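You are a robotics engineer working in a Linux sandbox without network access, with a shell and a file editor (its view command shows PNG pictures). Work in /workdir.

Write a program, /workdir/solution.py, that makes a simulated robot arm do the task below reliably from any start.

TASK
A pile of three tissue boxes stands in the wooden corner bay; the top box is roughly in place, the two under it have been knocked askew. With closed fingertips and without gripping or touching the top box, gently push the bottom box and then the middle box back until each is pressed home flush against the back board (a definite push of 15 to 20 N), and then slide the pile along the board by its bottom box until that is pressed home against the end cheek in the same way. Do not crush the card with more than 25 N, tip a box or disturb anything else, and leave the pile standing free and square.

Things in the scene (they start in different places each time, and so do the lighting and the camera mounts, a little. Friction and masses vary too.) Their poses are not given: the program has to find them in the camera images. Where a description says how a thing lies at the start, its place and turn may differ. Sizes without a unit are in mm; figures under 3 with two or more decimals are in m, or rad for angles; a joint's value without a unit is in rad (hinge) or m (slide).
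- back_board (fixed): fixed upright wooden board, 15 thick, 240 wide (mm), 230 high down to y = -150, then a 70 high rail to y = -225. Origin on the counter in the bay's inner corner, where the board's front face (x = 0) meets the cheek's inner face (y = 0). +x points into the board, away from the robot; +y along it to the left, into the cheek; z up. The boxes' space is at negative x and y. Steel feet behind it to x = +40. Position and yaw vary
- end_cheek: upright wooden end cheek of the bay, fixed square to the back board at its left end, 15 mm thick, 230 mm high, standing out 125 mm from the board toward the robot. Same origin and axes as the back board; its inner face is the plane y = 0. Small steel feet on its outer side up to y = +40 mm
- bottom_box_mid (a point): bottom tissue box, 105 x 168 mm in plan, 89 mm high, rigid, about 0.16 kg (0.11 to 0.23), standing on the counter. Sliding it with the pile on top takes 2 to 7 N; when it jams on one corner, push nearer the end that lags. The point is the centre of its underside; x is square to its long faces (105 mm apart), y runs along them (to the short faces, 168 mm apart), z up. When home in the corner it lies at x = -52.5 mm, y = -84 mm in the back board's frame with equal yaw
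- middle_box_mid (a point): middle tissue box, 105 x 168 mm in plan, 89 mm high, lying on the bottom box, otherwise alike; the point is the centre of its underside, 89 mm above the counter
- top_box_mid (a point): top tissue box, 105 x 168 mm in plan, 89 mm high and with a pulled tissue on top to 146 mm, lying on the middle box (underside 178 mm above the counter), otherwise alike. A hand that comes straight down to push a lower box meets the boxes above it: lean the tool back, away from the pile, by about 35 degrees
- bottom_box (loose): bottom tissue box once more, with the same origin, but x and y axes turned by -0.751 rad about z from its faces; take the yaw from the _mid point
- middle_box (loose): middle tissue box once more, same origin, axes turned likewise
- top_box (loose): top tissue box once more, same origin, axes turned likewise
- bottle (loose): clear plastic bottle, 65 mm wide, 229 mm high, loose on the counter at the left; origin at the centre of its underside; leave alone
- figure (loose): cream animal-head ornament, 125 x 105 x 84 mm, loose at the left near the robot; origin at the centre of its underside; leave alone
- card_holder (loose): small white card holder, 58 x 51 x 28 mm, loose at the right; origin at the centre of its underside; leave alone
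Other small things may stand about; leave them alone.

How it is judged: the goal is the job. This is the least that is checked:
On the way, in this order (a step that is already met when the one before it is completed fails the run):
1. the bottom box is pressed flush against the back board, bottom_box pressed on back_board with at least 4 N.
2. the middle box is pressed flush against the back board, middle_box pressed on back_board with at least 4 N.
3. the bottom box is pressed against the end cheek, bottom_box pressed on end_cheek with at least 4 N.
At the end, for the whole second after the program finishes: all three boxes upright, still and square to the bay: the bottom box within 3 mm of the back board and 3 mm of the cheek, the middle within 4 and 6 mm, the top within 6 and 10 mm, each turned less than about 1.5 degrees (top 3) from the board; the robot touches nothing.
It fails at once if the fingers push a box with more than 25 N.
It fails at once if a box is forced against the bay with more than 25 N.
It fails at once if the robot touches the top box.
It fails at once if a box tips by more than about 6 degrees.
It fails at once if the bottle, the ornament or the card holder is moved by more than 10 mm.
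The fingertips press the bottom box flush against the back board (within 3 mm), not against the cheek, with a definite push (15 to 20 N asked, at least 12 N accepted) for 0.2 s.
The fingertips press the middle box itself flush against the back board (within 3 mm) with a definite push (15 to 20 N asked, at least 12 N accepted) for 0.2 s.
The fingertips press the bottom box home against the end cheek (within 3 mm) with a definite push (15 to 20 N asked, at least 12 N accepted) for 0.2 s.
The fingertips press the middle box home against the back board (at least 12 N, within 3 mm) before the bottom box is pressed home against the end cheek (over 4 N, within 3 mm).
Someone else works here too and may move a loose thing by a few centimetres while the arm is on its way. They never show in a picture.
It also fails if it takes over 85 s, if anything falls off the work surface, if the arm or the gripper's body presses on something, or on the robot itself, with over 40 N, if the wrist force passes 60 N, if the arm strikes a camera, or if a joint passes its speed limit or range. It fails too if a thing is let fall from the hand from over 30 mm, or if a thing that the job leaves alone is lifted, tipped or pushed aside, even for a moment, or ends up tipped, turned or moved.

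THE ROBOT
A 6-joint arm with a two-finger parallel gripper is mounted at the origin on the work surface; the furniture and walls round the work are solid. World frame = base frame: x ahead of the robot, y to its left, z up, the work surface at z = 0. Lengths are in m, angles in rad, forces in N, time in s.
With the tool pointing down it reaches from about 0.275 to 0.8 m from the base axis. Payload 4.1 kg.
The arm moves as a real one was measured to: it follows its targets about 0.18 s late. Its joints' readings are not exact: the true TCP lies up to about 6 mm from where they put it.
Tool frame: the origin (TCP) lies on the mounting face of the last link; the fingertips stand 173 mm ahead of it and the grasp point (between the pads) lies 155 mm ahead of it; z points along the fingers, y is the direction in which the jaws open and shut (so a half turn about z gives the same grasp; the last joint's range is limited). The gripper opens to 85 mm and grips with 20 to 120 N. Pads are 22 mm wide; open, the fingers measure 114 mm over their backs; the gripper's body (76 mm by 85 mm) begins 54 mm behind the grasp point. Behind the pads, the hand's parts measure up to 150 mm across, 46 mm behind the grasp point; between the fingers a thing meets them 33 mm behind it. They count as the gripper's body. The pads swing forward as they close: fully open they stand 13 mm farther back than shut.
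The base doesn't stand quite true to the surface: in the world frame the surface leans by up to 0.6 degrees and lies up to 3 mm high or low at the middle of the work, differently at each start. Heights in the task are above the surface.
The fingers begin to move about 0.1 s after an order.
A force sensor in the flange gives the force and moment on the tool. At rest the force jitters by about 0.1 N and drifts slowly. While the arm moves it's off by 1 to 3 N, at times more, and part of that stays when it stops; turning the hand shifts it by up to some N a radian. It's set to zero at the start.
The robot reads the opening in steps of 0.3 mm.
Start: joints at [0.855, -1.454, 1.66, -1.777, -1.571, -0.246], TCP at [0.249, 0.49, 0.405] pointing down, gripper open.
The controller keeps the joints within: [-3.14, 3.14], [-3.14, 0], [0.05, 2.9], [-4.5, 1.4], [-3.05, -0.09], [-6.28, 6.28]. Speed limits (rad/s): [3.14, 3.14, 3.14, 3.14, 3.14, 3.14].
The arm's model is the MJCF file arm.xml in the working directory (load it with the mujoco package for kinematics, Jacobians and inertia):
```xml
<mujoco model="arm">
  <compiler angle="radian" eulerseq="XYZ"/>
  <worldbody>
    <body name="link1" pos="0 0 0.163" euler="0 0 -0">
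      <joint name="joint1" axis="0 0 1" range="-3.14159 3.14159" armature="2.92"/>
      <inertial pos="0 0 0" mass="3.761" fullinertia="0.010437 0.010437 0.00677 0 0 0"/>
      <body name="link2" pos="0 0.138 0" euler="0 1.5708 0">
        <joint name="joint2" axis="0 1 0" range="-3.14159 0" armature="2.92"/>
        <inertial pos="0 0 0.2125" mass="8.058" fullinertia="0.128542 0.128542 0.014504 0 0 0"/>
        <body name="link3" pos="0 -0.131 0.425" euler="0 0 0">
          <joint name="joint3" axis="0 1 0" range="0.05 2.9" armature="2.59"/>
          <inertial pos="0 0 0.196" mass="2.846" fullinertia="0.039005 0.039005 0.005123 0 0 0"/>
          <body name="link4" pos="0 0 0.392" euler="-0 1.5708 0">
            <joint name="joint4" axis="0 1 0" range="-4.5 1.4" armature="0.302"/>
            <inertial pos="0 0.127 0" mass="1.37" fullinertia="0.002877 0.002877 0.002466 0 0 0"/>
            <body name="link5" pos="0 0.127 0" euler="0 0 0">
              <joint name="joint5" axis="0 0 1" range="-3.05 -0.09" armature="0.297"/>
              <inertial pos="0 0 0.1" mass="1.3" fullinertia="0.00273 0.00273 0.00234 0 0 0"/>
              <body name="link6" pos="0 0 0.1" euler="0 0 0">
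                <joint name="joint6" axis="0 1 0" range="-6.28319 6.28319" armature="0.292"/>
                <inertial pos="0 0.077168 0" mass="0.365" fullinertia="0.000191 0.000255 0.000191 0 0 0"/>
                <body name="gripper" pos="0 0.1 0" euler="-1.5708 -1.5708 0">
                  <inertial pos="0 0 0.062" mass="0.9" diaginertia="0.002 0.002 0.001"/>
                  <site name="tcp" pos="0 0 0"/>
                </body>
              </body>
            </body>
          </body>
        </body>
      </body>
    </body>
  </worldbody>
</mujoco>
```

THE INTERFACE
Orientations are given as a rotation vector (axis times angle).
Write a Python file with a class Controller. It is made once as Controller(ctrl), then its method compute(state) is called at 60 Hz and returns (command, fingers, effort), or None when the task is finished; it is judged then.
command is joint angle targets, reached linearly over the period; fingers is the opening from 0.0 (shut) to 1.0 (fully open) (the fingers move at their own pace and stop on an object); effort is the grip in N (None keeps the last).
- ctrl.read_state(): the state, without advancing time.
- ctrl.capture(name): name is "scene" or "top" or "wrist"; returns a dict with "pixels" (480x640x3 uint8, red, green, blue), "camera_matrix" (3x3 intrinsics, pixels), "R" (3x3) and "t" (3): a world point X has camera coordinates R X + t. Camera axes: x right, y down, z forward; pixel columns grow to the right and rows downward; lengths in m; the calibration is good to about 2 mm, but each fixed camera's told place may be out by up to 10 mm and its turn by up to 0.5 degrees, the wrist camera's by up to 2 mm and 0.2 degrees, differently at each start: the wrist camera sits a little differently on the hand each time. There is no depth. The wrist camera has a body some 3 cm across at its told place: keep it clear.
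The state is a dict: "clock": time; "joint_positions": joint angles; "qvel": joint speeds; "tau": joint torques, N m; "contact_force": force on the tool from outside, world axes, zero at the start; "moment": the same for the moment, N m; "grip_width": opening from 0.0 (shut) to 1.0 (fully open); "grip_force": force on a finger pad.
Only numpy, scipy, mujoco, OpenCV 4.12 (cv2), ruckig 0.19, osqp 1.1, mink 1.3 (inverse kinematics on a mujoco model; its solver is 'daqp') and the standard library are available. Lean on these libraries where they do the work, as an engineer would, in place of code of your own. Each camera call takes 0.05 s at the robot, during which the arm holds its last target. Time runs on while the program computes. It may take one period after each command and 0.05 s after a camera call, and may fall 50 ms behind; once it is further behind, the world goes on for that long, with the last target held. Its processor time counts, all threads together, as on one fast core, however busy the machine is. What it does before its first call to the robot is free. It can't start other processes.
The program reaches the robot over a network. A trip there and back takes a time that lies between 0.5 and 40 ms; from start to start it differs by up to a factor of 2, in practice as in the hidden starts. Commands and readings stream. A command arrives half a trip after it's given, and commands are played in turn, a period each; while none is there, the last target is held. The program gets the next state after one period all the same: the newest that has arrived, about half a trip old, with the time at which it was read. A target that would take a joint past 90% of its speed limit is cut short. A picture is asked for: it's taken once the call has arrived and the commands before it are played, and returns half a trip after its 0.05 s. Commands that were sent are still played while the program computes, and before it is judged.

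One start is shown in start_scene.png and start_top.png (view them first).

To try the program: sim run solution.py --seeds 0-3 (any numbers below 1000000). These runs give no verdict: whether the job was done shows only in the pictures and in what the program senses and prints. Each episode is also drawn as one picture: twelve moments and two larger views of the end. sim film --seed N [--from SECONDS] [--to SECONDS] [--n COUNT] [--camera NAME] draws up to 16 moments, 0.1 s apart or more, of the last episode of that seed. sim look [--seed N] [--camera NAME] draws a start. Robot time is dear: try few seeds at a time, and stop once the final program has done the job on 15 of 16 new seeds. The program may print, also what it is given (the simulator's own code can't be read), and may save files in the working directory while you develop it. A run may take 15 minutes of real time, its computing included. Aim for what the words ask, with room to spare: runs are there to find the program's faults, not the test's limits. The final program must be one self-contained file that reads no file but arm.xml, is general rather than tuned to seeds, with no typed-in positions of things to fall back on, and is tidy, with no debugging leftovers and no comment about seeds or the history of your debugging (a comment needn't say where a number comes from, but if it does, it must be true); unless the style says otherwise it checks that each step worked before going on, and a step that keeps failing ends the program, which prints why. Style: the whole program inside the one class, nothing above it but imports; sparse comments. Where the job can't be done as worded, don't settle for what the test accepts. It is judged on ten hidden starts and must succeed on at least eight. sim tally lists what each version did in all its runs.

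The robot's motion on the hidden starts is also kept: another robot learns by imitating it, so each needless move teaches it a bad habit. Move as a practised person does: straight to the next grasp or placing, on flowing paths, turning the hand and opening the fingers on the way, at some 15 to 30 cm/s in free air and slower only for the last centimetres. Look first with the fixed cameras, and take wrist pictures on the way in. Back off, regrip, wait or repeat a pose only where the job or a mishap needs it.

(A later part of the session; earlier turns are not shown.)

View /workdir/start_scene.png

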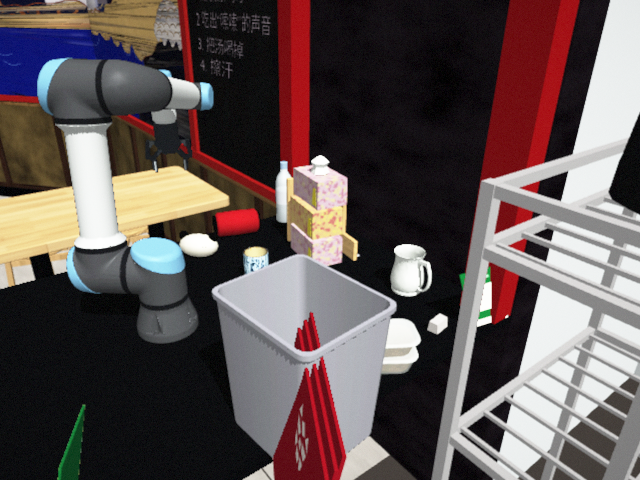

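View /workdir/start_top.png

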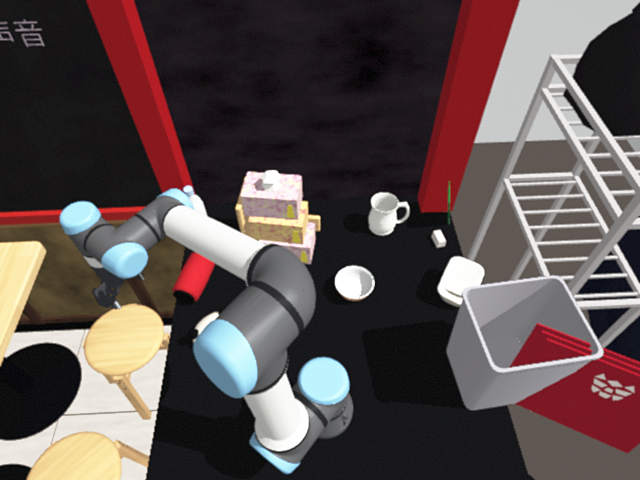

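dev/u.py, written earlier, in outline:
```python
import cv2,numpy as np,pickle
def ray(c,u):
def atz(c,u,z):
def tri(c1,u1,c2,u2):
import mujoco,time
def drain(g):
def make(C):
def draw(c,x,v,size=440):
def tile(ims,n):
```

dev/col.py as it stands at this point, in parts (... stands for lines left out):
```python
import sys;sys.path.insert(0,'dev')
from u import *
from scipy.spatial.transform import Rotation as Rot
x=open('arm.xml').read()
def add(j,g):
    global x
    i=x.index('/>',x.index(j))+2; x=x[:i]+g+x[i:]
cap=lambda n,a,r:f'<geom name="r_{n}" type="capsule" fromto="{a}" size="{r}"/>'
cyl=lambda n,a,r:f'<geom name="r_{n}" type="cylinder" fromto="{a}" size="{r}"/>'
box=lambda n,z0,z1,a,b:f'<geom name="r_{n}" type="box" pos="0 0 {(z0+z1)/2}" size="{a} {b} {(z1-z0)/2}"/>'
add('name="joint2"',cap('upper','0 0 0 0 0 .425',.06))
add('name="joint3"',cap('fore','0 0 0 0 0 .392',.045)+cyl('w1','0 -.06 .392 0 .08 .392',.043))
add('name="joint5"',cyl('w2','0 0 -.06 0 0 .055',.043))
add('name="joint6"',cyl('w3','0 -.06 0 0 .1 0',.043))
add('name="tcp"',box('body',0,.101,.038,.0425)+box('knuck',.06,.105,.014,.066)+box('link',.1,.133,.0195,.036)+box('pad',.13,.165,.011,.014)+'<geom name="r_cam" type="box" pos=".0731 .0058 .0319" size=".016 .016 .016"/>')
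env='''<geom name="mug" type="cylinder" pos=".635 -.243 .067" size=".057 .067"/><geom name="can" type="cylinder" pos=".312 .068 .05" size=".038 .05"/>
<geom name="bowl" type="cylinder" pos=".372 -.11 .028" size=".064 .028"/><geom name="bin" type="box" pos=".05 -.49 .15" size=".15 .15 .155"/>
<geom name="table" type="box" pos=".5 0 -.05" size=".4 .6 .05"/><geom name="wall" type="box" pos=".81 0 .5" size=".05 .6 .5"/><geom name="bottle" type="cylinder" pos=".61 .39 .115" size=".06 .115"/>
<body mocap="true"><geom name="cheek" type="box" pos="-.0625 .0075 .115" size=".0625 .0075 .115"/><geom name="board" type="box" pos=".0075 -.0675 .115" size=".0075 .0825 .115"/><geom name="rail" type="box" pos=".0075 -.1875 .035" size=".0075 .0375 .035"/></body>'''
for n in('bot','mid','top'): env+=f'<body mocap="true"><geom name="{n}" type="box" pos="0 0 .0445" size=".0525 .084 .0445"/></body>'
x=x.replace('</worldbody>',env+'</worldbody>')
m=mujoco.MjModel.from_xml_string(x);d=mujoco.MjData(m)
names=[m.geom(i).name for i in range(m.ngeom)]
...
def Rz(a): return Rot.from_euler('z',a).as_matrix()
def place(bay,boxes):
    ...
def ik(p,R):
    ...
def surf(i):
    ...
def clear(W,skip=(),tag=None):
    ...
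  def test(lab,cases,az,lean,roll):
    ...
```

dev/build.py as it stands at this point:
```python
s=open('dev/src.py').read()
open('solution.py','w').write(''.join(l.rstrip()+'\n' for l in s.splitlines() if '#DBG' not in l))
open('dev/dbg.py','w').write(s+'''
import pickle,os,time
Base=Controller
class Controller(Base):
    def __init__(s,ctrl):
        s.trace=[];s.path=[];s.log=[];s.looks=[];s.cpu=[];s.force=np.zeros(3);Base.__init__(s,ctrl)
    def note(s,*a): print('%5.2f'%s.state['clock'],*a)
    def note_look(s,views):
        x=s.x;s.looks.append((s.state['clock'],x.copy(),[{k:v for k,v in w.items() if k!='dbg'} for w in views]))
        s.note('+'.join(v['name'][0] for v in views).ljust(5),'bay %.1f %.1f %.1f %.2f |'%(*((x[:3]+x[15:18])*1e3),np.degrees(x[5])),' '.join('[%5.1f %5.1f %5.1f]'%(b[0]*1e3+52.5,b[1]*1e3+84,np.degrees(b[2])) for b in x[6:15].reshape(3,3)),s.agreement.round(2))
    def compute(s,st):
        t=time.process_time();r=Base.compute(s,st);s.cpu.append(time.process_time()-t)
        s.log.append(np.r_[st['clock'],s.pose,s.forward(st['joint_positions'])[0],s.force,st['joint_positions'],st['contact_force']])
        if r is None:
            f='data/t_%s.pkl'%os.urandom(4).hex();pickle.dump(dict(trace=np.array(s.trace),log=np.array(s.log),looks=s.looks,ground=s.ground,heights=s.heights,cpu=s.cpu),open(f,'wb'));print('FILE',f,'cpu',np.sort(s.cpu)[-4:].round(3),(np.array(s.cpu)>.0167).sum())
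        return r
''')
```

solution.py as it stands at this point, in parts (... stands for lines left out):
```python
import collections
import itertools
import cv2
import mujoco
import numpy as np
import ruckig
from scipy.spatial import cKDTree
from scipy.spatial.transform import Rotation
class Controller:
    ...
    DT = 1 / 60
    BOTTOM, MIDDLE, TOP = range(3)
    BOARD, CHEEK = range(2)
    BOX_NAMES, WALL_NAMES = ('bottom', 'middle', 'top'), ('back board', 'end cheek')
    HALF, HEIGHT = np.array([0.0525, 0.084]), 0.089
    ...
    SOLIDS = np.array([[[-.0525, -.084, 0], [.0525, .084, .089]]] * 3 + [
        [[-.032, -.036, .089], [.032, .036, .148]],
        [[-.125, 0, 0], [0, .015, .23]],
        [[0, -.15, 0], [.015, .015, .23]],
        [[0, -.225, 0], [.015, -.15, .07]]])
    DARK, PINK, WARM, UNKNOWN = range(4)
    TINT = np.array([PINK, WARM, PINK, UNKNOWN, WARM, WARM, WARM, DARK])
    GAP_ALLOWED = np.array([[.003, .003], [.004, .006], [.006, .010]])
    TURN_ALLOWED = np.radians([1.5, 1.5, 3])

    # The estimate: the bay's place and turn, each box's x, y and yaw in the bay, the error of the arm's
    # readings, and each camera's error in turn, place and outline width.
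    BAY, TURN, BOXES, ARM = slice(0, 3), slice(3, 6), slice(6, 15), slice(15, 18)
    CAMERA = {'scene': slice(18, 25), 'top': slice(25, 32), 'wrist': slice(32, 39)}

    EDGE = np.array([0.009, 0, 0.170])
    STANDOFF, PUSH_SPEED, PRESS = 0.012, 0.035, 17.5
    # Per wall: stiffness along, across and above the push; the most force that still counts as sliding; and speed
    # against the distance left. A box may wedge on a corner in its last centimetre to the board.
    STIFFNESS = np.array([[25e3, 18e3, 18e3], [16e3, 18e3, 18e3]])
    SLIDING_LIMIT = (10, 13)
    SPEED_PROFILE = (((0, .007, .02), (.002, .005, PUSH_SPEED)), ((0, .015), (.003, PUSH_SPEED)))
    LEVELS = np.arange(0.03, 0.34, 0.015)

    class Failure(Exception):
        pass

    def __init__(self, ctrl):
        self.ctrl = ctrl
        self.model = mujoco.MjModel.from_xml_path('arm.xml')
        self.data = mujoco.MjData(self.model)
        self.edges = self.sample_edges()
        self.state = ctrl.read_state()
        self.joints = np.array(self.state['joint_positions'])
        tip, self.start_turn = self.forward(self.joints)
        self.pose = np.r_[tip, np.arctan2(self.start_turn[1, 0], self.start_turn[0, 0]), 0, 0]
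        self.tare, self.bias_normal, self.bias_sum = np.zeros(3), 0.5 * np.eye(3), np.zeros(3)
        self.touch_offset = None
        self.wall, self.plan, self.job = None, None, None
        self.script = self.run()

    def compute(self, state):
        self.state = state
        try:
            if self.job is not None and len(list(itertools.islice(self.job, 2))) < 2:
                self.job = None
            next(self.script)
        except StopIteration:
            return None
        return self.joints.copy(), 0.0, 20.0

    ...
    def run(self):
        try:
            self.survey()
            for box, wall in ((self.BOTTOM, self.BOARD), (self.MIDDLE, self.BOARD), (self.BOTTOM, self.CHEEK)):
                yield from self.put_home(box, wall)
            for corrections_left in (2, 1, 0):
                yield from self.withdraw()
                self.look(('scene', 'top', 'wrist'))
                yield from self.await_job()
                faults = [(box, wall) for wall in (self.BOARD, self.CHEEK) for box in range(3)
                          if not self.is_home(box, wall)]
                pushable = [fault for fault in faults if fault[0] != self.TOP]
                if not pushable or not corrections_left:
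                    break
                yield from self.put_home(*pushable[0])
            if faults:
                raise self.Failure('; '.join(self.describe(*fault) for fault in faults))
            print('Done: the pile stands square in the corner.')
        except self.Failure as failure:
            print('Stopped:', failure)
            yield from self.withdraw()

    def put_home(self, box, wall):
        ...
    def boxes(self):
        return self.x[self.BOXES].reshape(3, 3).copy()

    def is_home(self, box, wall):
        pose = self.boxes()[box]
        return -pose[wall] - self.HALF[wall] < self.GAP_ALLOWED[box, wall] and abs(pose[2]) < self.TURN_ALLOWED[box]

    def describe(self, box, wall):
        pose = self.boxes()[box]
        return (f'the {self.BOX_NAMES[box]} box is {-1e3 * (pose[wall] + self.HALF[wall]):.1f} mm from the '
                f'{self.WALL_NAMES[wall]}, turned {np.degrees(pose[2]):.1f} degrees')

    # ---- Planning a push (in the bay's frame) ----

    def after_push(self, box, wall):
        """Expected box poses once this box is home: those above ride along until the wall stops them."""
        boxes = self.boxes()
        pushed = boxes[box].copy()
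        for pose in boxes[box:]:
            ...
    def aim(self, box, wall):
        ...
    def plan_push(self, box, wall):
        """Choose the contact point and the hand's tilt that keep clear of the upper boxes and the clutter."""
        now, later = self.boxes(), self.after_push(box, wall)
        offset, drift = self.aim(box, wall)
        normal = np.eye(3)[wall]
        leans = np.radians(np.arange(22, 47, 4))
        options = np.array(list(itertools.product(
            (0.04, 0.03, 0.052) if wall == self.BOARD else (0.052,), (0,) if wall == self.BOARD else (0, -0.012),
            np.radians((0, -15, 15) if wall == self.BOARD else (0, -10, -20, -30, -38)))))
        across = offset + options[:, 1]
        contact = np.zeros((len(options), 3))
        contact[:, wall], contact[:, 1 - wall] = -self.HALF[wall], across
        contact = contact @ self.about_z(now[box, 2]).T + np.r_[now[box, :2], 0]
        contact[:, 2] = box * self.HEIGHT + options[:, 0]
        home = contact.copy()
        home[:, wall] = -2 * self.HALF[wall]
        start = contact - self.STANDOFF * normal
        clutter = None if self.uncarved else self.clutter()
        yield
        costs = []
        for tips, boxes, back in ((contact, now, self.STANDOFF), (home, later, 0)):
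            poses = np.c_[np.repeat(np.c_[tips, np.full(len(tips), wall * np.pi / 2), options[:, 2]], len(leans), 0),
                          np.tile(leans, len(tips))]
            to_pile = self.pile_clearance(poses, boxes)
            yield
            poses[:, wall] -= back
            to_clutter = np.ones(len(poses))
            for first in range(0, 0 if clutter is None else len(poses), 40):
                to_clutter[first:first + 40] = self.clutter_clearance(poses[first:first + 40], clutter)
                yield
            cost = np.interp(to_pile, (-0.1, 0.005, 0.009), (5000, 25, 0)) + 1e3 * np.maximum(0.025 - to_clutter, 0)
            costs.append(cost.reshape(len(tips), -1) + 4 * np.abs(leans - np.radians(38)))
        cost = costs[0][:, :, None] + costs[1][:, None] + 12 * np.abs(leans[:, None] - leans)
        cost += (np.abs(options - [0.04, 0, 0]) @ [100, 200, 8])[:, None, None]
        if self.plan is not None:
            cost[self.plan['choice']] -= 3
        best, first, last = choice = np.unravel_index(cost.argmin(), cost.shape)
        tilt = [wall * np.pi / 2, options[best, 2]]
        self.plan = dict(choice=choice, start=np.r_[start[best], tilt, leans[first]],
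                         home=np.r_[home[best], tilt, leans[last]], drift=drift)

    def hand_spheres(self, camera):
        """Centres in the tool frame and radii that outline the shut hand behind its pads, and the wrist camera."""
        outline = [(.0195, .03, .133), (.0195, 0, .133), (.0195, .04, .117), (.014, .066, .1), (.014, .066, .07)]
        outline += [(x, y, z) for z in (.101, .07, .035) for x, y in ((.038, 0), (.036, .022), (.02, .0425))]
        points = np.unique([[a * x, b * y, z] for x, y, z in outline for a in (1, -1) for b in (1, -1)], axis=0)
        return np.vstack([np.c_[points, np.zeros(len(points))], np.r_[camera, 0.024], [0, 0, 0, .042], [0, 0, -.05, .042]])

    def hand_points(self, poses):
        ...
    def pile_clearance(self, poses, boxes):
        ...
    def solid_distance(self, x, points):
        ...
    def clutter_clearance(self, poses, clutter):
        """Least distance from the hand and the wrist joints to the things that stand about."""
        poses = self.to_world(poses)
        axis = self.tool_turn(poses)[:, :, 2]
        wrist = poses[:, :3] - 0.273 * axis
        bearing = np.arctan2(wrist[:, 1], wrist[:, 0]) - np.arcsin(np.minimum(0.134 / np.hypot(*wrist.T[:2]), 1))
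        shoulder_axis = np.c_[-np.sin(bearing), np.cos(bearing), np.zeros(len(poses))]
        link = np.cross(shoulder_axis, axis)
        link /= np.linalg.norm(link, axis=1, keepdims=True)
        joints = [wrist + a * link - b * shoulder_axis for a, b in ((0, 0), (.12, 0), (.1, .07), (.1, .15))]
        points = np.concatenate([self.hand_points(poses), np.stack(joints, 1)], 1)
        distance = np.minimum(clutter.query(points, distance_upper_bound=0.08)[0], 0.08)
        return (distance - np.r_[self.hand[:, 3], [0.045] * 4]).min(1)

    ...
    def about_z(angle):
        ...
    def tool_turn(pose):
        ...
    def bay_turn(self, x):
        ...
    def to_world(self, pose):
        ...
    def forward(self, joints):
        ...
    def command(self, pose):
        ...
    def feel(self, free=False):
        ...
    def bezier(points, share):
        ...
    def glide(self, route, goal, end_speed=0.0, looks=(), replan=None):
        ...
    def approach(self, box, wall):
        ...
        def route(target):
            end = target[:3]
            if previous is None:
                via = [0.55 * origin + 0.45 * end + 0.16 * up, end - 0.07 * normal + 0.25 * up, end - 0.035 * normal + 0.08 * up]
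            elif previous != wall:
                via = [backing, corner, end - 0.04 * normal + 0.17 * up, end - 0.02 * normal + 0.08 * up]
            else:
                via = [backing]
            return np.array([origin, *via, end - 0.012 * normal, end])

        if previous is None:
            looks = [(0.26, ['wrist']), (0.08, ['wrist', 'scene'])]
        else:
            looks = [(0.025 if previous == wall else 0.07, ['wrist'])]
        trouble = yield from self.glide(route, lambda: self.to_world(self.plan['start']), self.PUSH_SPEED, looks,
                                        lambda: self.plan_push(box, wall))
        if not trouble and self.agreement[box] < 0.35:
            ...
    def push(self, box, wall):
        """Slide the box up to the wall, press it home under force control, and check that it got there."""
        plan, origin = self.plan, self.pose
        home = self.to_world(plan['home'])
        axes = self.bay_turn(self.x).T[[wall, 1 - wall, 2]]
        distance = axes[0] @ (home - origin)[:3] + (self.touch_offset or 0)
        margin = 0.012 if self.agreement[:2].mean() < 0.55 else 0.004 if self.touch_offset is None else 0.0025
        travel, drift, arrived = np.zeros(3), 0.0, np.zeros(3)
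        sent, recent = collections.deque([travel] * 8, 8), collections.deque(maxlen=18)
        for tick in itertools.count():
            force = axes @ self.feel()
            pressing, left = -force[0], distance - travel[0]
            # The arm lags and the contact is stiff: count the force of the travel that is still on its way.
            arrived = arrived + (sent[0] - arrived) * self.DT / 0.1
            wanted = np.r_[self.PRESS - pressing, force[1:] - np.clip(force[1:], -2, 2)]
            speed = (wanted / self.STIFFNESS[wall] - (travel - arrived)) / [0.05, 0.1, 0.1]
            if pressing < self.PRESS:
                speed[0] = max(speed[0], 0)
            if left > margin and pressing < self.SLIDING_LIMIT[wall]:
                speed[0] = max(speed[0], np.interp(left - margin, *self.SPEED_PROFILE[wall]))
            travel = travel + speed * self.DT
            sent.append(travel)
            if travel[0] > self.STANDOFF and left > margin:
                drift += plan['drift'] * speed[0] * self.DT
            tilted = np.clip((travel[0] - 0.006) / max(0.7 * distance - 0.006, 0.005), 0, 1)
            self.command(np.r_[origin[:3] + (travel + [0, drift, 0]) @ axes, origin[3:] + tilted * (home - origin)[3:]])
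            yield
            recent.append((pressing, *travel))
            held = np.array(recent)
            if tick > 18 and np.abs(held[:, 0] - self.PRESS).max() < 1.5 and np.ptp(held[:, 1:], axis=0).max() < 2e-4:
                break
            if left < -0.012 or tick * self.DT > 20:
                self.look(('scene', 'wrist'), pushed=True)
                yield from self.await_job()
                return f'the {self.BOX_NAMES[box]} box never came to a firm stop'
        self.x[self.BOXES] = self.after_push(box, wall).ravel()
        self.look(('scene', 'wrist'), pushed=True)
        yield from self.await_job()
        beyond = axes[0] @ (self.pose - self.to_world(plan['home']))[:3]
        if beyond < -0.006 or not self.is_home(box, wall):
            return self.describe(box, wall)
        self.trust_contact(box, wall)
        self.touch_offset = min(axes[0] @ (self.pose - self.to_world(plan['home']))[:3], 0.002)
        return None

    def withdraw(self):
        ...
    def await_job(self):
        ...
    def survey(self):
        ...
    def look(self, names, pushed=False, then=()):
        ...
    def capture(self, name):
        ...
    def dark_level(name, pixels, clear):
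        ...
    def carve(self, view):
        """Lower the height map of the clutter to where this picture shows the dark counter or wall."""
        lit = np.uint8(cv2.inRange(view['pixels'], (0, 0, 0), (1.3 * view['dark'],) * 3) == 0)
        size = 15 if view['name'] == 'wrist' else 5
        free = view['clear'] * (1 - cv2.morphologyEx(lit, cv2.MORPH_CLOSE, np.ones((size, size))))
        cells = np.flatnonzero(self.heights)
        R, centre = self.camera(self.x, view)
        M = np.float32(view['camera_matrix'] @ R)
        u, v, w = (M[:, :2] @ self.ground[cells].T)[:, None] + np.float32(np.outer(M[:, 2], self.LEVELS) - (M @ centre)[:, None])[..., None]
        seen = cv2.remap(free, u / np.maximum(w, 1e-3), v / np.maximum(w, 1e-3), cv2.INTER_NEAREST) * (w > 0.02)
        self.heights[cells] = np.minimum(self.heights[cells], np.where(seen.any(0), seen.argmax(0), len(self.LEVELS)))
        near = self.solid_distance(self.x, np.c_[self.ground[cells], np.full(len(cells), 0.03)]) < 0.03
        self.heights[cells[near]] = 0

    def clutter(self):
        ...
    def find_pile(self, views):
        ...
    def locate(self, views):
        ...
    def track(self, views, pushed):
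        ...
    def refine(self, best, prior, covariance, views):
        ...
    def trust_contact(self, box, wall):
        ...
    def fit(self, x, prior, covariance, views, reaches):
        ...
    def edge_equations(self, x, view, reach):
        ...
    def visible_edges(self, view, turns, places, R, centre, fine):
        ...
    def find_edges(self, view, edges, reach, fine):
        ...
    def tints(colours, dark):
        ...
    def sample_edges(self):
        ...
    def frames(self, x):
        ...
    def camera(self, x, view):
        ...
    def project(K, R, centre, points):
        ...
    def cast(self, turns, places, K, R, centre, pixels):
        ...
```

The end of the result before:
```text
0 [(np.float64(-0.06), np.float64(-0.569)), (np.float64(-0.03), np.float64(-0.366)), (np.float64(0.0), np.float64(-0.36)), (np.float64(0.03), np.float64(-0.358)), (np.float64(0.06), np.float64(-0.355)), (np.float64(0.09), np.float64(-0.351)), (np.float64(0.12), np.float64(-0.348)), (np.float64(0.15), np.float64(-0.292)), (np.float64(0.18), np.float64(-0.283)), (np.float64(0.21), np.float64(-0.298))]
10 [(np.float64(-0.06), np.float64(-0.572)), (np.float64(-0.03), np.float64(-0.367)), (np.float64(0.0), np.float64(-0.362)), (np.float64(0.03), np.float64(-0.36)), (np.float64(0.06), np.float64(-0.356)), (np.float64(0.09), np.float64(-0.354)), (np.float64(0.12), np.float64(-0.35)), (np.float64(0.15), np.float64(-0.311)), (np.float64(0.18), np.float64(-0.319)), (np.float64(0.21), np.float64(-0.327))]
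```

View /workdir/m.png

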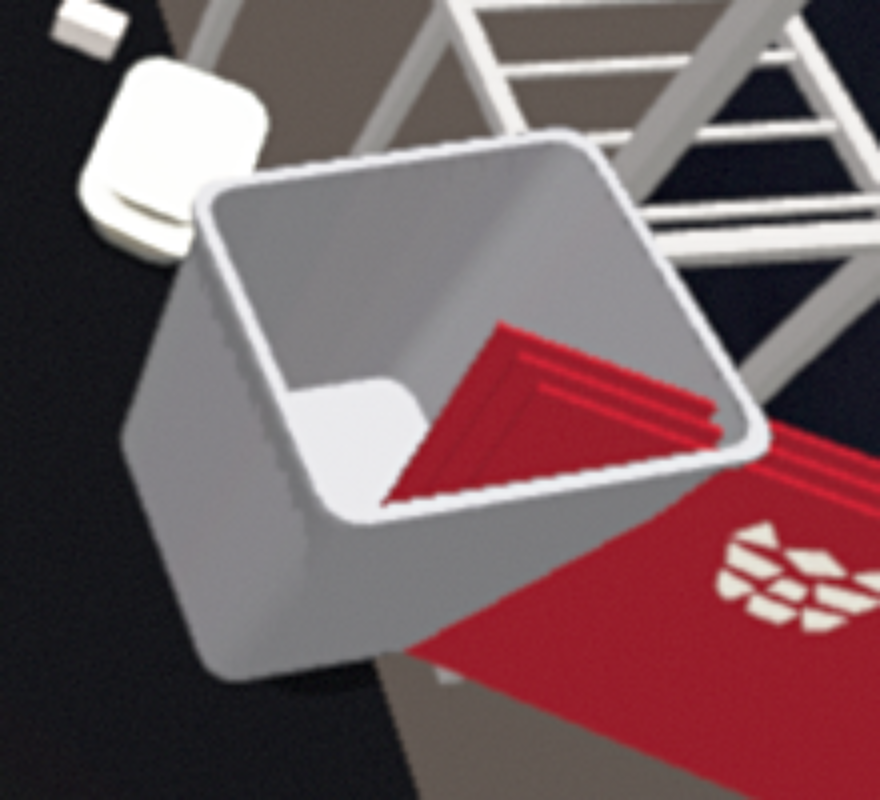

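```bash
cd /workdir; sed -i 's/pos=".05 -.49 .15" size=".15 .15 .155"/pos=".03 -.49 .15" size=".145 .145 .155"/; s/<geom name="mug" type="cylinder" pos=".635 -.243 .067" size=".057 .067"\/>/<geom name="mug" type="cylinder" pos=".635 -.243 .067" size=".048 .067"\/><geom name="belly" type="cylinder" pos=".635 -.243 .035" size=".057 .035"\/>/' dev/col.py
sed -i "s/box('body',0,.101,.038,.0425)/cyl('body','0 0 0 0 0 .101',.041)/" dev/col.py
cat > dev/sweep.py <<'E'
import sys;sys.path.insert(0,'dev')
from u import *
from dbg import Controller
import col,itertools
from multiprocessing import Pool
D=pickle.load(open('data/r10.pkl','rb'));x10=D['looks'][-1][1]
class Ctrl:
    def read_state(s): return dict(clock=0,joint_positions=Q0,contact_force=np.zeros(3))
def one(i):
    g=np.random.default_rng(i);u=g.uniform;c=Controller(Ctrl());notes=[];c.note=lambda *a:notes.append(a[3][:-11])
    c.hand=c.hand_spheres([.0731,.0058,.0319]);c.ground=D['ground']+x10[15:17];c.heights=D['heights'];c.uncarved=[];c.agreement=np.ones(4);c.look=lambda *a,**k:None
    c.x=np.zeros(39);c.x[[0,1,5]]=u(.625,.71),u(.09,.27),np.radians(u(-15,3))
    B=np.array([[u(-43,-28),u(-66,-45),u(-10,10)],[u(-37,-23),u(-23,-11),u(-9,9)],[-1,-5,0]]);c.x[6:15]=(B*[1e-3,1e-3,np.pi/180]-[.0525,.084,0]).ravel();out=[]
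    for b,w in((0,0),(1,0),(0,1)):
        col.place([*c.x[:2],c.x[5]],c.boxes());W={};Q=[];gen=c.approach(b,w);sk=[(a,'r_pad') for a in('bot','mid')]
        while True:
            if c.job is not None: drain(c.job);c.job=None
            try: next(gen)
            except StopIteration: break
            Q.append(c.joints)
            if len(Q)%8==0 and len(Q)>20: col.d.qpos[:]=c.joints;col.clear(W,sk)
        E={};col.d.qpos[:]=c.joints;col.clear(E,sk)
        for _ in range(30): c.command(c.to_world(c.plan['home']))
        c.x[c.BOXES]=c.after_push(b,w).ravel();col.place([*c.x[:2],c.x[5]],c.boxes());col.d.qpos[:]=c.joints;col.clear(E,sk)
        bad={k:(v,E[k][0]) for k,v in {k:min(W[k],E[k]) for k in W}.items() if v[0]<8}
        if bad or np.abs(np.diff(Q,axis=0)).max()*60>1.99: out.append(f'{i} bay {c.x[0]:.3f} {c.x[1]:.3f} {np.degrees(c.x[5]):.0f} push {b}{w} {notes[-1]} qd {np.abs(np.diff(Q,axis=0)).max()*60:.2f} {bad}')
    return out
with Pool(4) as p:
    for o in p.map(one,range(100)):
        for l in o: print(l)
E
time python dev/sweep.py
```

```text
9 bay 0.699 0.142 -4 push 00 off 35 z 52 roll 0 lean 34 42 qd 1.15 {'mid': ((7, 'link'), 7)}
10 bay 0.706 0.127 -0 push 00 off -17 z 52 roll 15 lean 34 34 qd 1.08 {'top': ((4, 'cam'), 4)}
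10 bay 0.706 0.127 -0 push 01 off -26 z 52 roll -38 lean 30 38 qd 1.45 {'mug': ((1, 'body'), 8)}
20 bay 0.649 0.173 -13 push 00 off -18 z 52 roll 0 lean 38 42 qd 1.40 {'mid': ((7, 'link'), 7)}
22 bay 0.656 0.126 -13 push 00 off 35 z 52 roll 0 lean 38 38 qd 1.36 {'mid': ((6, 'link'), 6)}
31 bay 0.702 0.102 -3 push 00 off -18 z 40 roll 0 lean 34 42 qd 1.12 {'can': ((5, 'w2'), 5)}
31 bay 0.702 0.102 -3 push 01 off -26 z 52 roll -38 lean 30 38 qd 1.48 {'mug': ((2, 'body'), 9)}
35 bay 0.654 0.173 2 push 00 off -18 z 52 roll -15 lean 34 42 qd 1.22 {'can': ((-2, 'w2'), -2)}
50 bay 0.692 0.240 -5 push 00 off 26 z 52 roll -15 lean 38 42 qd 1.17 {'mid': ((7, 'link'), 7)}
56 bay 0.687 0.093 3 push 01 off -26 z 52 roll -38 lean 30 30 qd 1.46 {'mug': ((-21, 'body'), -16), 'belly': ((0, 'link'), 1)}
69 bay 0.674 0.185 1 push 00 off 35 z 52 roll 0 lean 34 42 qd 1.20 {'mid': ((5, 'link'), 5)}
72 bay 0.696 0.091 -11 push 01 off -14 z 52 roll -30 lean 30 30 qd 1.53 {'mid': ((7, 'body'), 7)}
79 bay 0.703 0.103 2 push 01 off -14 z 52 roll 0 lean 30 38 qd 1.57 {'mug': ((-32, 'body'), -30), 'belly': ((0, 'link'), 0)}
92 bay 0.676 0.104 -9 push 01 off -14 z 52 roll -30 lean 30 30 qd 1.57 {'mid': ((7, 'body'), 7)}
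97 bay 0.682 0.168 -6 push 00 off 35 z 40 roll 0 lean 42 42 qd 1.47 {'can': ((-4, 'w2'), -4)}

real	0m44.051s
user	2m30.169s
sys	0m0.644s
```

```bash
cd /workdir; python - <<'E'
s=open('dev/src.py').read()
a=s.index("        leans = np.radians(np.arange(22");b=s.index("        across = offset")
s=s[:a]+'''        leans = np.radians((22, 26, 30, 34, 38, 41, 44))
        # Each option is a height on the face, a shift along it and a sideways roll of the hand.
        if wall == self.BOARD:
            options = np.array([(height, 0, 0) for height in (0.05, 0.04, 0.03)])
        else:
            options = np.array(list(itertools.product((0.055,), (0, -0.014), np.radians((0, -10, -20, -30, -38, -45)))))
'''+s[b:]
s=s.replace("(np.abs(options - [0.04, 0, 0]) @ [100, 200, 8])","(np.abs(options - options[0]) @ [100, 200, 8])")
s=s.replace("outline = [(.0195, .03, .133), (.0195, 0, .133), (.0195, .04, .117), (.014, .066, .1), (.014, .066, .07)]","outline = [(.0135, .025, .138), (.0195, .035, .122), (.0195, 0, .122), (.014, .066, .1), (.014, .066, .07)]")
s=s.replace("for z in (.101, .07, .035)","for z in (.095, .065, .035)")
s=s.replace("""        return (distance - np.r_[self.hand[:, 3], [0.045] * 4]).min(1)
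""","""        return -0.003 * logsumexp((np.r_[self.hand[:, 3], [0.045] * 4] - distance) / 0.003, axis=1)
""").replace("from scipy.spatial.transform import Rotation\n","from scipy.spatial.transform import Rotation\nfrom scipy.special import logsumexp\n")
s=s.replace('"""Least distance from the hand and the wrist joints to the things that stand about."""','"""Softened least distance from the hand and the wrist joints to the things that stand about."""')
open('dev/src.py','w').write(s)
s=open('dev/col.py').read().replace("box('link',.1,.133,.0195,.036)+box('pad',.13,.165,.011,.014)","box('link',.1,.122,.0195,.036)+box('pad',.12,.165,.011,.014)").replace("0 0 0 0 0 .101","0 0 0 0 0 .095")
open('dev/col.py','w').write(s)
E
python dev/build.py; sed -i 's/range(100)/range(200)/' dev/sweep.py; python dev/sweep.py
```

```text
56 bay 0.687 0.093 3 push 01 off -28 z 55 roll -45 lean 22 38 qd 1.32 {'mug': ((-5, 'body'), -1)}
79 bay 0.703 0.103 2 push 01 off -28 z 55 roll -30 lean 22 30 qd 1.40 {'mug': ((-19, 'body'), -17)}
126 bay 0.626 0.260 -14 push 01 off -14 z 55 roll 0 lean 38 38 qd 2.00 {}
164 bay 0.631 0.154 -8 push 00 off 35 z 50 roll 0 lean 34 38 qd 1.30 {'can': ((7, 'body'), 9)}
165 bay 0.664 0.194 -1 push 00 off -18 z 50 roll 0 lean 34 41 qd 1.21 {'mid': ((7, 'link'), 7)}
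176 bay 0.702 0.117 2 push 01 off -28 z 55 roll -38 lean 22 30 qd 1.35 {'mug': ((4, 'body'), 12)}
```

```bash
cd /workdir; python - <<'E'
s=open('dev/src.py').read()
s=s.replace("""            print('Done: the pile stands square in the corner.')
""","""            print('Done:', '; '.join(map(self.describe, range(3))))
""")
s=s.replace("raise self.Failure('; '.join(self.describe(*fault) for fault in faults))","raise self.Failure('; '.join(map(self.describe, sorted({box for box, _ in faults}))))")
a=s.index("    def describe(");b=s.index("    # ---- Planning")
s=s[:a]+'''    def describe(self, box):
        pose = self.boxes()[box]
        board, cheek = np.maximum(-1e3 * (pose[:2] + self.HALF), 0)
        return (f'{self.BOX_NAMES[box]} box {board:.1f} mm off the board, {cheek:.1f} mm off the cheek, '
                f'turned {np.degrees(pose[2]):.1f} degrees')

'''+s[b:]
s=s.replace("return self.describe(box, wall)","return self.describe(box)")
s=s.replace("""        self.trust_contact(box, wall)
""","""        print(f'Pressed the {self.BOX_NAMES[box]} box on the {self.WALL_NAMES[wall]} with {pressing:.1f} N.')
        self.trust_contact(box, wall)
""")
s=s.replace("    EDGE = np.array([0.009, 0, 0.170])\n","    EDGE = np.array([0.009, 0, 0.170])  # where the leaning pads meet a face, in the tool frame\n")
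s=s.replace("    LEVELS = np.arange(0.03, 0.34, 0.015)\n","    LEVELS = np.arange(0.03, 0.34, 0.015)  # of the clutter's height map\n")
s=s.replace("""        u, v, w = (M[:, :2] @ self.ground[cells].T)[:, None] + np.float32(np.outer(M[:, 2], self.LEVELS) - (M @ centre)[:, None])[..., None]
""","""        rise = np.float32(np.outer(M[:, 2], self.LEVELS) - (M @ centre)[:, None])
        u, v, w = (M[:, :2] @ self.ground[cells].T)[:, None] + rise[..., None]
""")
s=s.replace("""                via = [0.55 * origin + 0.45 * end + 0.16 * up, end - 0.07 * normal + 0.25 * up, end - 0.035 * normal + 0.08 * up]
""","""                via = [0.55 * origin + 0.45 * end + 0.16 * up, end - 0.07 * normal + 0.25 * up,
                       end - 0.035 * normal + 0.08 * up]
""")
s=s.replace("        if previous is None:\n            looks =","        # Each look is taken at a distance before the end of the path.\n        if previous is None:\n            looks =")
s=s.replace("""        self.touch_offset = None
        self.wall, self.plan, self.job = None, None, None
""","""        self.x = self.covariance = self.agreement = self.surveyed = None
        self.hand = self.tip_pixel = self.ground = self.heights = self.uncarved = None
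        self.touch_offset = self.wall = self.plan = self.job = None
""")
s=s.replace("""            if self.job is not None and len(""","""            # Image work and planning advance two steps a period, so that the commands keep flowing.
            if self.job is not None and len(""")
open('dev/src.py','w').write(s)
E
python dev/build.py; awk 'length>122{print FILENAME": "FNR": "length}' solution.py; wc -l solution.py; sed -n 1,420p solution.py
```

```text
solution.py: 202: 123
solution.py: 546: 124
703 solution.py
import collections
import itertools

import cv2
import mujoco
import numpy as np
import ruckig
from scipy.spatial import cKDTree
from scipy.spatial.transform import Rotation
from scipy.special import logsumexp


class Controller:
    """Squares the pile with three fingertip pushes, guided by an edge model of the bay and the boxes.

    A hand pose is (x, y, z of the fingertips' leading edge, heading, sideways roll, backward lean).
    """

    DT = 1 / 60
    BOTTOM, MIDDLE, TOP = range(3)
    BOARD, CHEEK = range(2)
    BOX_NAMES, WALL_NAMES = ('bottom', 'middle', 'top'), ('back board', 'end cheek')
    HALF, HEIGHT = np.array([0.0525, 0.084]), 0.089
    # Low and high corners: the three boxes and the tissue in their own frames; cheek, board and rail in the bay's.
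    SOLIDS = np.array([[[-.0525, -.084, 0], [.0525, .084, .089]]] * 3 + [
        [[-.032, -.036, .089], [.032, .036, .148]],
        [[-.125, 0, 0], [0, .015, .23]],
        [[0, -.15, 0], [.015, .015, .23]],
        [[0, -.225, 0], [.015, -.15, .07]]])
    DARK, PINK, WARM, UNKNOWN = range(4)
    TINT = np.array([PINK, WARM, PINK, UNKNOWN, WARM, WARM, WARM, DARK])
    GAP_ALLOWED = np.array([[.003, .003], [.004, .006], [.006, .010]])
    TURN_ALLOWED = np.radians([1.5, 1.5, 3])

    # The estimate: the bay's place and turn, each box's x, y and yaw in the bay, the error of the arm's
    # readings, and each camera's error in turn, place and outline width.
    BAY, TURN, BOXES, ARM = slice(0, 3), slice(3, 6), slice(6, 15), slice(15, 18)
    CAMERA = {'scene': slice(18, 25), 'top': slice(25, 32), 'wrist': slice(32, 39)}

    EDGE = np.array([0.009, 0, 0.170])  # where the leaning pads meet a face, in the tool frame
    STANDOFF, PUSH_SPEED, PRESS = 0.012, 0.035, 17.5
    # Per wall: stiffness along, across and above the push; the most force that still counts as sliding; and speed
    # against the distance left. A box may wedge on a corner in its last centimetre to the board.
    STIFFNESS = np.array([[25e3, 18e3, 18e3], [16e3, 18e3, 18e3]])
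    SLIDING_LIMIT = (10, 13)
    SPEED_PROFILE = (((0, .007, .02), (.002, .005, PUSH_SPEED)), ((0, .015), (.003, PUSH_SPEED)))
    LEVELS = np.arange(0.03, 0.34, 0.015)  # of the clutter's height map

    class Failure(Exception):
        pass

    def __init__(self, ctrl):
        self.ctrl = ctrl
        self.model = mujoco.MjModel.from_xml_path('arm.xml')
        self.data = mujoco.MjData(self.model)
        self.edges = self.sample_edges()
        self.state = ctrl.read_state()
        self.joints = np.array(self.state['joint_positions'])
        tip, self.start_turn = self.forward(self.joints)
        self.pose = np.r_[tip, np.arctan2(self.start_turn[1, 0], self.start_turn[0, 0]), 0, 0]
        self.tare, self.bias_normal, self.bias_sum = np.zeros(3), 0.5 * np.eye(3), np.zeros(3)
        self.x = self.covariance = self.agreement = self.surveyed = None
        self.hand = self.tip_pixel = self.ground = self.heights = self.uncarved = None
        self.touch_offset = self.wall = self.plan = self.job = None
        self.script = self.run()

    def compute(self, state):
        self.state = state
        try:
            # Image work and planning advance two steps a period, so that the commands keep flowing.
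            if self.job is not None and len(list(itertools.islice(self.job, 2))) < 2:
                self.job = None
            next(self.script)
        except StopIteration:
            return None
        return self.joints.copy(), 0.0, 20.0

    # ---- The task ----

    def run(self):
        try:
            self.survey()
            for box, wall in ((self.BOTTOM, self.BOARD), (self.MIDDLE, self.BOARD), (self.BOTTOM, self.CHEEK)):
                yield from self.put_home(box, wall)
            for corrections_left in (2, 1, 0):
                yield from self.withdraw()
                self.look(('scene', 'top', 'wrist'))
                yield from self.await_job()
                faults = [(box, wall) for wall in (self.BOARD, self.CHEEK) for box in range(3)
                          if not self.is_home(box, wall)]
                pushable = [fault for fault in faults if fault[0] != self.TOP]
                if not pushable or not corrections_left:
                    break
                yield from self.put_home(*pushable[0])
            if faults:
                raise self.Failure('; '.join(map(self.describe, sorted({box for box, _ in faults}))))
            print('Done:', '; '.join(map(self.describe, range(3))))
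        except self.Failure as failure:
            print('Stopped:', failure)
            yield from self.withdraw()

    def put_home(self, box, wall):
        for _ in range(3):
            if self.state['clock'] > 70:
                raise self.Failure('no time is left for another push')
            trouble = yield from self.approach(box, wall)
            trouble = trouble or (yield from self.push(box, wall))
            if not trouble:
                return
            print('Not home:', trouble)
        raise self.Failure(f'three tries at the {self.BOX_NAMES[box]} box failed: {trouble}')

    def boxes(self):
        return self.x[self.BOXES].reshape(3, 3).copy()

    def is_home(self, box, wall):
        pose = self.boxes()[box]
        return -pose[wall] - self.HALF[wall] < self.GAP_ALLOWED[box, wall] and abs(pose[2]) < self.TURN_ALLOWED[box]

    def describe(self, box):
        pose = self.boxes()[box]
        board, cheek = np.maximum(-1e3 * (pose[:2] + self.HALF), 0)
        return (f'{self.BOX_NAMES[box]} box {board:.1f} mm off the board, {cheek:.1f} mm off the cheek, '
                f'turned {np.degrees(pose[2]):.1f} degrees')

    # ---- Planning a push (in the bay's frame) ----

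    def after_push(self, box, wall):
        """Expected box poses once this box is home: those above ride along until the wall stops them."""
        boxes = self.boxes()
        pushed = boxes[box].copy()
        for pose in boxes[box:]:
            offset = pose[:2] - pushed[:2]
            pose[wall] = -self.HALF[wall] + offset[wall] + (1, -1)[wall] * pushed[2] * offset[1 - wall]
            ends = pose[wall] + np.array([1, -1]) * (pose[2] - pushed[2]) * self.HALF[1 - wall]
            ends = np.minimum(ends, -self.HALF[wall])
            pose[wall], pose[2] = ends.mean(), (ends[0] - ends[1]) / (2 * self.HALF[1 - wall])
        return boxes

    def aim(self, box, wall):
        """Where along the face to push, from its middle, and the sideways drift per length of push."""
        x, y, yaw = self.boxes()[box]
        if wall == self.CHEEK:
            # Both keep the sliding box lightly against the back board.
            return -0.014, 0.008
        # Push nearer the end that lags; the load above and the board's support both lie to the left.
        offset = np.clip(0.014 + 0.24 * yaw, -0.018, 0.035)
        if box == self.BOTTOM or yaw > -0.03:
            return offset, 0.0
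        # Drifting toward the cheek keeps the turning middle box from dragging the top one off the board.
        room = -y - self.HALF[1] + self.HALF[0] * yaw - 0.003
        return offset, np.clip(room / max(-x - self.HALF[0], 0.005), 0, 0.3)

    def plan_push(self, box, wall):
        """Choose the contact point and the hand's tilt that keep clear of the upper boxes and the clutter."""
        now, later = self.boxes(), self.after_push(box, wall)
        offset, drift = self.aim(box, wall)
        normal = np.eye(3)[wall]
        leans = np.radians((22, 26, 30, 34, 38, 41, 44))
        # Each option is a height on the face, a shift along it and a sideways roll of the hand.
        if wall == self.BOARD:
            options = np.array([(height, 0, 0) for height in (0.05, 0.04, 0.03)])
        else:
            options = np.array(list(itertools.product((0.055,), (0, -0.014), np.radians((0, -10, -20, -30, -38, -45)))))
        across = offset + options[:, 1]
        contact = np.zeros((len(options), 3))
        contact[:, wall], contact[:, 1 - wall] = -self.HALF[wall], across
        contact = contact @ self.about_z(now[box, 2]).T + np.r_[now[box, :2], 0]
        contact[:, 2] = box * self.HEIGHT + options[:, 0]
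        home = contact.copy()
        home[:, wall] = -2 * self.HALF[wall]
        start = contact - self.STANDOFF * normal
        clutter = None if self.uncarved else self.clutter()
        yield
        costs = []
        for tips, boxes, back in ((contact, now, self.STANDOFF), (home, later, 0)):
            poses = np.c_[np.repeat(np.c_[tips, np.full(len(tips), wall * np.pi / 2), options[:, 2]], len(leans), 0),
                          np.tile(leans, len(tips))]
            to_pile = self.pile_clearance(poses, boxes)
            yield
            poses[:, wall] -= back
            to_clutter = np.ones(len(poses))
            for first in range(0, 0 if clutter is None else len(poses), 40):
                to_clutter[first:first + 40] = self.clutter_clearance(poses[first:first + 40], clutter)
                yield
            cost = np.interp(to_pile, (-0.1, 0.005, 0.009), (5000, 25, 0)) + 1e3 * np.maximum(0.025 - to_clutter, 0)
            costs.append(cost.reshape(len(tips), -1) + 4 * np.abs(leans - np.radians(38)))
        cost = costs[0][:, :, None] + costs[1][:, None] + 12 * np.abs(leans[:, None] - leans)
        cost += (np.abs(options - options[0]) @ [100, 200, 8])[:, None, None]
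        if self.plan is not None:
            cost[self.plan['choice']] -= 3
        best, first, last = choice = np.unravel_index(cost.argmin(), cost.shape)
        tilt = [wall * np.pi / 2, options[best, 2]]
        self.plan = dict(choice=choice, start=np.r_[start[best], tilt, leans[first]],
                         home=np.r_[home[best], tilt, leans[last]], drift=drift)

    def hand_spheres(self, camera):
        """Centres in the tool frame and radii that outline the shut hand behind its pads, and the wrist camera."""
        outline = [(.0135, .025, .138), (.0195, .035, .122), (.0195, 0, .122), (.014, .066, .1), (.014, .066, .07)]
        outline += [(x, y, z) for z in (.095, .065, .035) for x, y in ((.038, 0), (.036, .022), (.02, .0425))]
        points = np.unique([[a * x, b * y, z] for x, y, z in outline for a in (1, -1) for b in (1, -1)], axis=0)
        return np.vstack([np.c_[points, np.zeros(len(points))], np.r_[camera, 0.024], [0, 0, 0, .042], [0, 0, -.05, .042]])

    def hand_points(self, poses):
        return poses[:, None, :3] + (self.hand[:, :3] - self.EDGE) @ self.tool_turn(poses).transpose(0, 2, 1)

    def pile_clearance(self, poses, boxes):
        x = np.zeros(len(self.x))
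        x[self.BOXES] = boxes.ravel()
        points = self.hand_points(poses)
        return (np.minimum(self.solid_distance(x, points), points[..., 2]) - self.hand[:, 3]).min(1)

    def solid_distance(self, x, points):
        distances = []
        for turn, place, (low, high) in zip(*self.frames(x), self.SOLIDS):
            beyond = np.abs((points - place) @ turn - (low + high) / 2) - (high - low) / 2
            a, b, c = np.moveaxis(beyond, -1, 0)
            outside = np.sqrt(np.maximum(a, 0) ** 2 + np.maximum(b, 0) ** 2 + np.maximum(c, 0) ** 2)
            distances.append(np.where(outside > 0, outside, np.maximum(a, np.maximum(b, c))))
        return np.min(distances, axis=0)

    def clutter_clearance(self, poses, clutter):
        """Softened least distance from the hand and the wrist joints to the things that stand about."""
        poses = self.to_world(poses)
        axis = self.tool_turn(poses)[:, :, 2]
        wrist = poses[:, :3] - 0.273 * axis
        bearing = np.arctan2(wrist[:, 1], wrist[:, 0]) - np.arcsin(np.minimum(0.134 / np.hypot(*wrist.T[:2]), 1))
        shoulder_axis = np.c_[-np.sin(bearing), np.cos(bearing), np.zeros(len(poses))]
        link = np.cross(shoulder_axis, axis)
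        link /= np.linalg.norm(link, axis=1, keepdims=True)
        joints = [wrist + a * link - b * shoulder_axis for a, b in ((0, 0), (.12, 0), (.1, .07), (.1, .15))]
        points = np.concatenate([self.hand_points(poses), np.stack(joints, 1)], 1)
        distance = np.minimum(clutter.query(points, distance_upper_bound=0.08)[0], 0.08)
        return -0.003 * logsumexp((np.r_[self.hand[:, 3], [0.045] * 4] - distance) / 0.003, axis=1)

    # ---- Moving ----

    @staticmethod
    def about_z(angle):
        return cv2.Rodrigues(np.array([0.0, 0.0, angle]))[0]

    @staticmethod
    def tool_turn(pose):
        return Rotation.from_euler('ZXY', pose[..., 3:] * [1, 1, -1]).as_matrix() * [1, -1, -1]

    def bay_turn(self, x):
        return Rotation.from_euler('ZYX', x[self.TURN][::-1]).as_matrix()

    def to_world(self, pose):
        place = pose[..., :3] @ self.bay_turn(self.x).T + self.x[self.BAY] + self.x[self.ARM]
        return np.concatenate([place, pose[..., 3:] + [self.x[5], 0, 0]], axis=-1)

    def forward(self, joints):
        self.data.qpos[:] = joints
        mujoco.mj_kinematics(self.model, self.data)
        turn = self.data.site_xmat[0].reshape(3, 3).copy()
        return self.data.site_xpos[0] + turn @ self.EDGE, turn

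    def command(self, pose):
        wanted, jacobian, joints = self.tool_turn(pose), np.zeros((6, 6)), self.joints
        for _ in range(2):
            tip, turn = self.forward(joints)
            mujoco.mj_comPos(self.model, self.data)
            mujoco.mj_jac(self.model, self.data, jacobian[:3], jacobian[3:], tip, self.model.site_bodyid[0])
            error = np.r_[pose[:3] - tip, Rotation.from_matrix(wanted @ turn.T).as_rotvec()]
            joints = joints + np.linalg.solve(jacobian.T @ jacobian + 1e-6 * np.eye(6), jacobian.T @ error)
        joints = np.clip(joints, self.joints - 2 * self.DT, self.joints + 2 * self.DT)
        self.joints, self.pose = np.clip(joints, *(self.model.jnt_range + [0.01, -0.01]).T), pose

    def feel(self, free=False):
        """Force on the hand, less the sensor's bias, which turns with the hand and is learned in free air."""
        turned = self.forward(self.state['joint_positions'])[1] - self.start_turn
        reading = self.state['contact_force']
        force = reading - turned @ np.linalg.solve(self.bias_normal, self.bias_sum) - self.tare
        if free:
            self.bias_normal += turned.T @ turned
            self.bias_sum += turned.T @ reading
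            self.tare += 0.12 * force
        return force

    @staticmethod
    def bezier(points, share):
        share = np.asarray(share)[..., None, None]
        while points.shape[-2] > 1:
            points = points[..., :-1, :] * (1 - share) + points[..., 1:, :] * share
        return points[..., 0, :]

    def glide(self, route, goal, end_speed=0.0, looks=(), replan=None):
        """Follow the curve with control points route(pose) to goal(), which the looks on the way keep correcting."""
        origin, target = self.pose, goal()
        eased = target.copy()
        shares = np.linspace(0, 1, 200)
        steps = np.linalg.norm(np.diff(self.bezier(route(target), shares), axis=0), axis=1)
        lengths = np.r_[0, np.cumsum(steps)]
        turning = np.linalg.norm(target[3:] - origin[3:])
        limits, timing = ruckig.InputParameter(1), ruckig.Trajectory(1)
        limits.target_position, limits.target_velocity = [lengths[-1]], [end_speed]
        limits.max_velocity = [np.clip(0.7 * lengths[-1] / (turning + 0.01), 0.06, 0.28)]
        limits.max_acceleration, limits.min_acceleration, limits.max_jerk = [0.5], [-0.25], [2.0]
        ruckig.Ruckig(1).calculate(limits, timing)
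        looks, ticks = list(looks), int(np.ceil(timing.duration / self.DT))
        for tick in itertools.count(1):
            travelled = timing.at_time(min(tick / ticks, 1) * timing.duration)[0][0]
            eased = eased + 0.15 * (goal() - eased)
            target = target + 0.15 * (eased - target)
            turned = min(travelled / lengths[-1] / 0.92, 1)
            turned *= 0.6 + turned * (1.8 - 1.4 * turned)
            self.command(np.r_[self.bezier(route(target), np.interp(travelled, lengths, shares)),
                               origin[3:] + turned * (target[3:] - origin[3:])])
            yield
            if tick > 40 and np.linalg.norm(self.feel(free=True)) > 10:
                return 'the hand bumped into something'
            if looks and lengths[-1] - travelled < looks[0][0] and self.job is None:
                self.look(looks.pop(0)[1], then=replan())
            if tick >= ticks and self.job is None and np.abs(goal() - target)[:3].max() < 0.003:
                return None

    def approach(self, box, wall):
        yield from self.await_job()
        self.plan = None
        self.job = self.plan_push(box, wall)
        yield from self.await_job()
        origin, previous, self.wall = self.pose[:3], self.wall, wall
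        backing = origin - 0.06 * self.tool_turn(self.pose)[:, 2]
        corner = self.to_world(np.array([-0.21, -0.23, 0.19, 0, 0, 0]))[:3]
        normal, up = self.bay_turn(self.x).T[[wall, 2]]

        def route(target):
            end = target[:3]
            if previous is None:
                via = [0.55 * origin + 0.45 * end + 0.16 * up, end - 0.07 * normal + 0.25 * up,
                       end - 0.035 * normal + 0.08 * up]
            elif previous != wall:
                via = [backing, corner, end - 0.04 * normal + 0.17 * up, end - 0.02 * normal + 0.08 * up]
            else:
                via = [backing]
            return np.array([origin, *via, end - 0.012 * normal, end])

        # Each look is taken at a distance before the end of the path.
        if previous is None:
            looks = [(0.26, ['wrist']), (0.08, ['wrist', 'scene'])]
        else:
            looks = [(0.025 if previous == wall else 0.07, ['wrist'])]
        trouble = yield from self.glide(route, lambda: self.to_world(self.plan['start']), self.PUSH_SPEED, looks,
                                        lambda: self.plan_push(box, wall))
        if not trouble and self.agreement[box] < 0.35:
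            return f'the pictures do not show the {self.BOX_NAMES[box]} box clearly'
        return trouble

    def push(self, box, wall):
        """Slide the box up to the wall, press it home under force control, and check that it got there."""
        plan, origin = self.plan, self.pose
        home = self.to_world(plan['home'])
        axes = self.bay_turn(self.x).T[[wall, 1 - wall, 2]]
        distance = axes[0] @ (home - origin)[:3] + (self.touch_offset or 0)
        margin = 0.012 if self.agreement[:2].mean() < 0.55 else 0.004 if self.touch_offset is None else 0.0025
        travel, drift, arrived = np.zeros(3), 0.0, np.zeros(3)
        sent, recent = collections.deque([travel] * 8, 8), collections.deque(maxlen=18)
        for tick in itertools.count():
            force = axes @ self.feel()
            pressing, left = -force[0], distance - travel[0]
            # The arm lags and the contact is stiff: count the force of the travel that is still on its way.
            arrived = arrived + (sent[0] - arrived) * self.DT / 0.1
            wanted = np.r_[self.PRESS - pressing, force[1:] - np.clip(force[1:], -2, 2)]
            speed = (wanted / self.STIFFNESS[wall] - (travel - arrived)) / [0.05, 0.1, 0.1]
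            if pressing < self.PRESS:
                speed[0] = max(speed[0], 0)
            if left > margin and pressing < self.SLIDING_LIMIT[wall]:
                speed[0] = max(speed[0], np.interp(left - margin, *self.SPEED_PROFILE[wall]))
            travel = travel + speed * self.DT
            sent.append(travel)
            if travel[0] > self.STANDOFF and left > margin:
                drift += plan['drift'] * speed[0] * self.DT
            tilted = np.clip((travel[0] - 0.006) / max(0.7 * distance - 0.006, 0.005), 0, 1)
            self.command(np.r_[origin[:3] + (travel + [0, drift, 0]) @ axes, origin[3:] + tilted * (home - origin)[3:]])
            yield
            recent.append((pressing, *travel))
            held = np.array(recent)
            if tick > 18 and np.abs(held[:, 0] - self.PRESS).max() < 1.5 and np.ptp(held[:, 1:], axis=0).max() < 2e-4:
                break
            if left < -0.012 or tick * self.DT > 20:
                self.look(('scene', 'wrist'), pushed=True)
                yield from self.await_job()
                return f'the {self.BOX_NAMES[box]} box never came to a firm stop'
        self.x[self.BOXES] = self.after_push(box, wall).ravel()
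        self.look(('scene', 'wrist'), pushed=True)
        yield from self.await_job()
        beyond = axes[0] @ (self.pose - self.to_world(plan['home']))[:3]
        if beyond < -0.006 or not self.is_home(box, wall):
            return self.describe(box)
        print(f'Pressed the {self.BOX_NAMES[box]} box on the {self.WALL_NAMES[wall]} with {pressing:.1f} N.')
        self.trust_contact(box, wall)
        self.touch_offset = min(axes[0] @ (self.pose - self.to_world(plan['home']))[:3], 0.002)
        return None

    def withdraw(self):
        if self.wall is None:
            return
        yield from self.await_job()
        origin = self.pose
        away = origin - np.r_[0.08 * self.tool_turn(origin)[:, 2] - [0, 0, 0.02], 0, 0, 0]
        yield from self.glide(lambda target: np.array([origin[:3], target[:3]]), lambda: away)
        for _ in range(12):
            yield

    def await_job(self):
        while self.job is not None:
            yield

    # ---- Seeing ----

    def survey(self):
        """Find the bay, the boxes and the clutter with the fixed cameras."""
        wrist = self.ctrl.capture('wrist')
        tip, turn = self.forward(self.state['joint_positions'])
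        centre = -wrist['R'].T @ wrist['t']
        self.hand = self.hand_spheres((centre - tip) @ turn + self.EDGE)
        self.tip_pixel = self.project(wrist['camera_matrix'], wrist['R'], centre, tip[None])[0][0]
        views = [self.capture(name) for name in ('scene', 'top')]
        for _ in self.locate(views):
```

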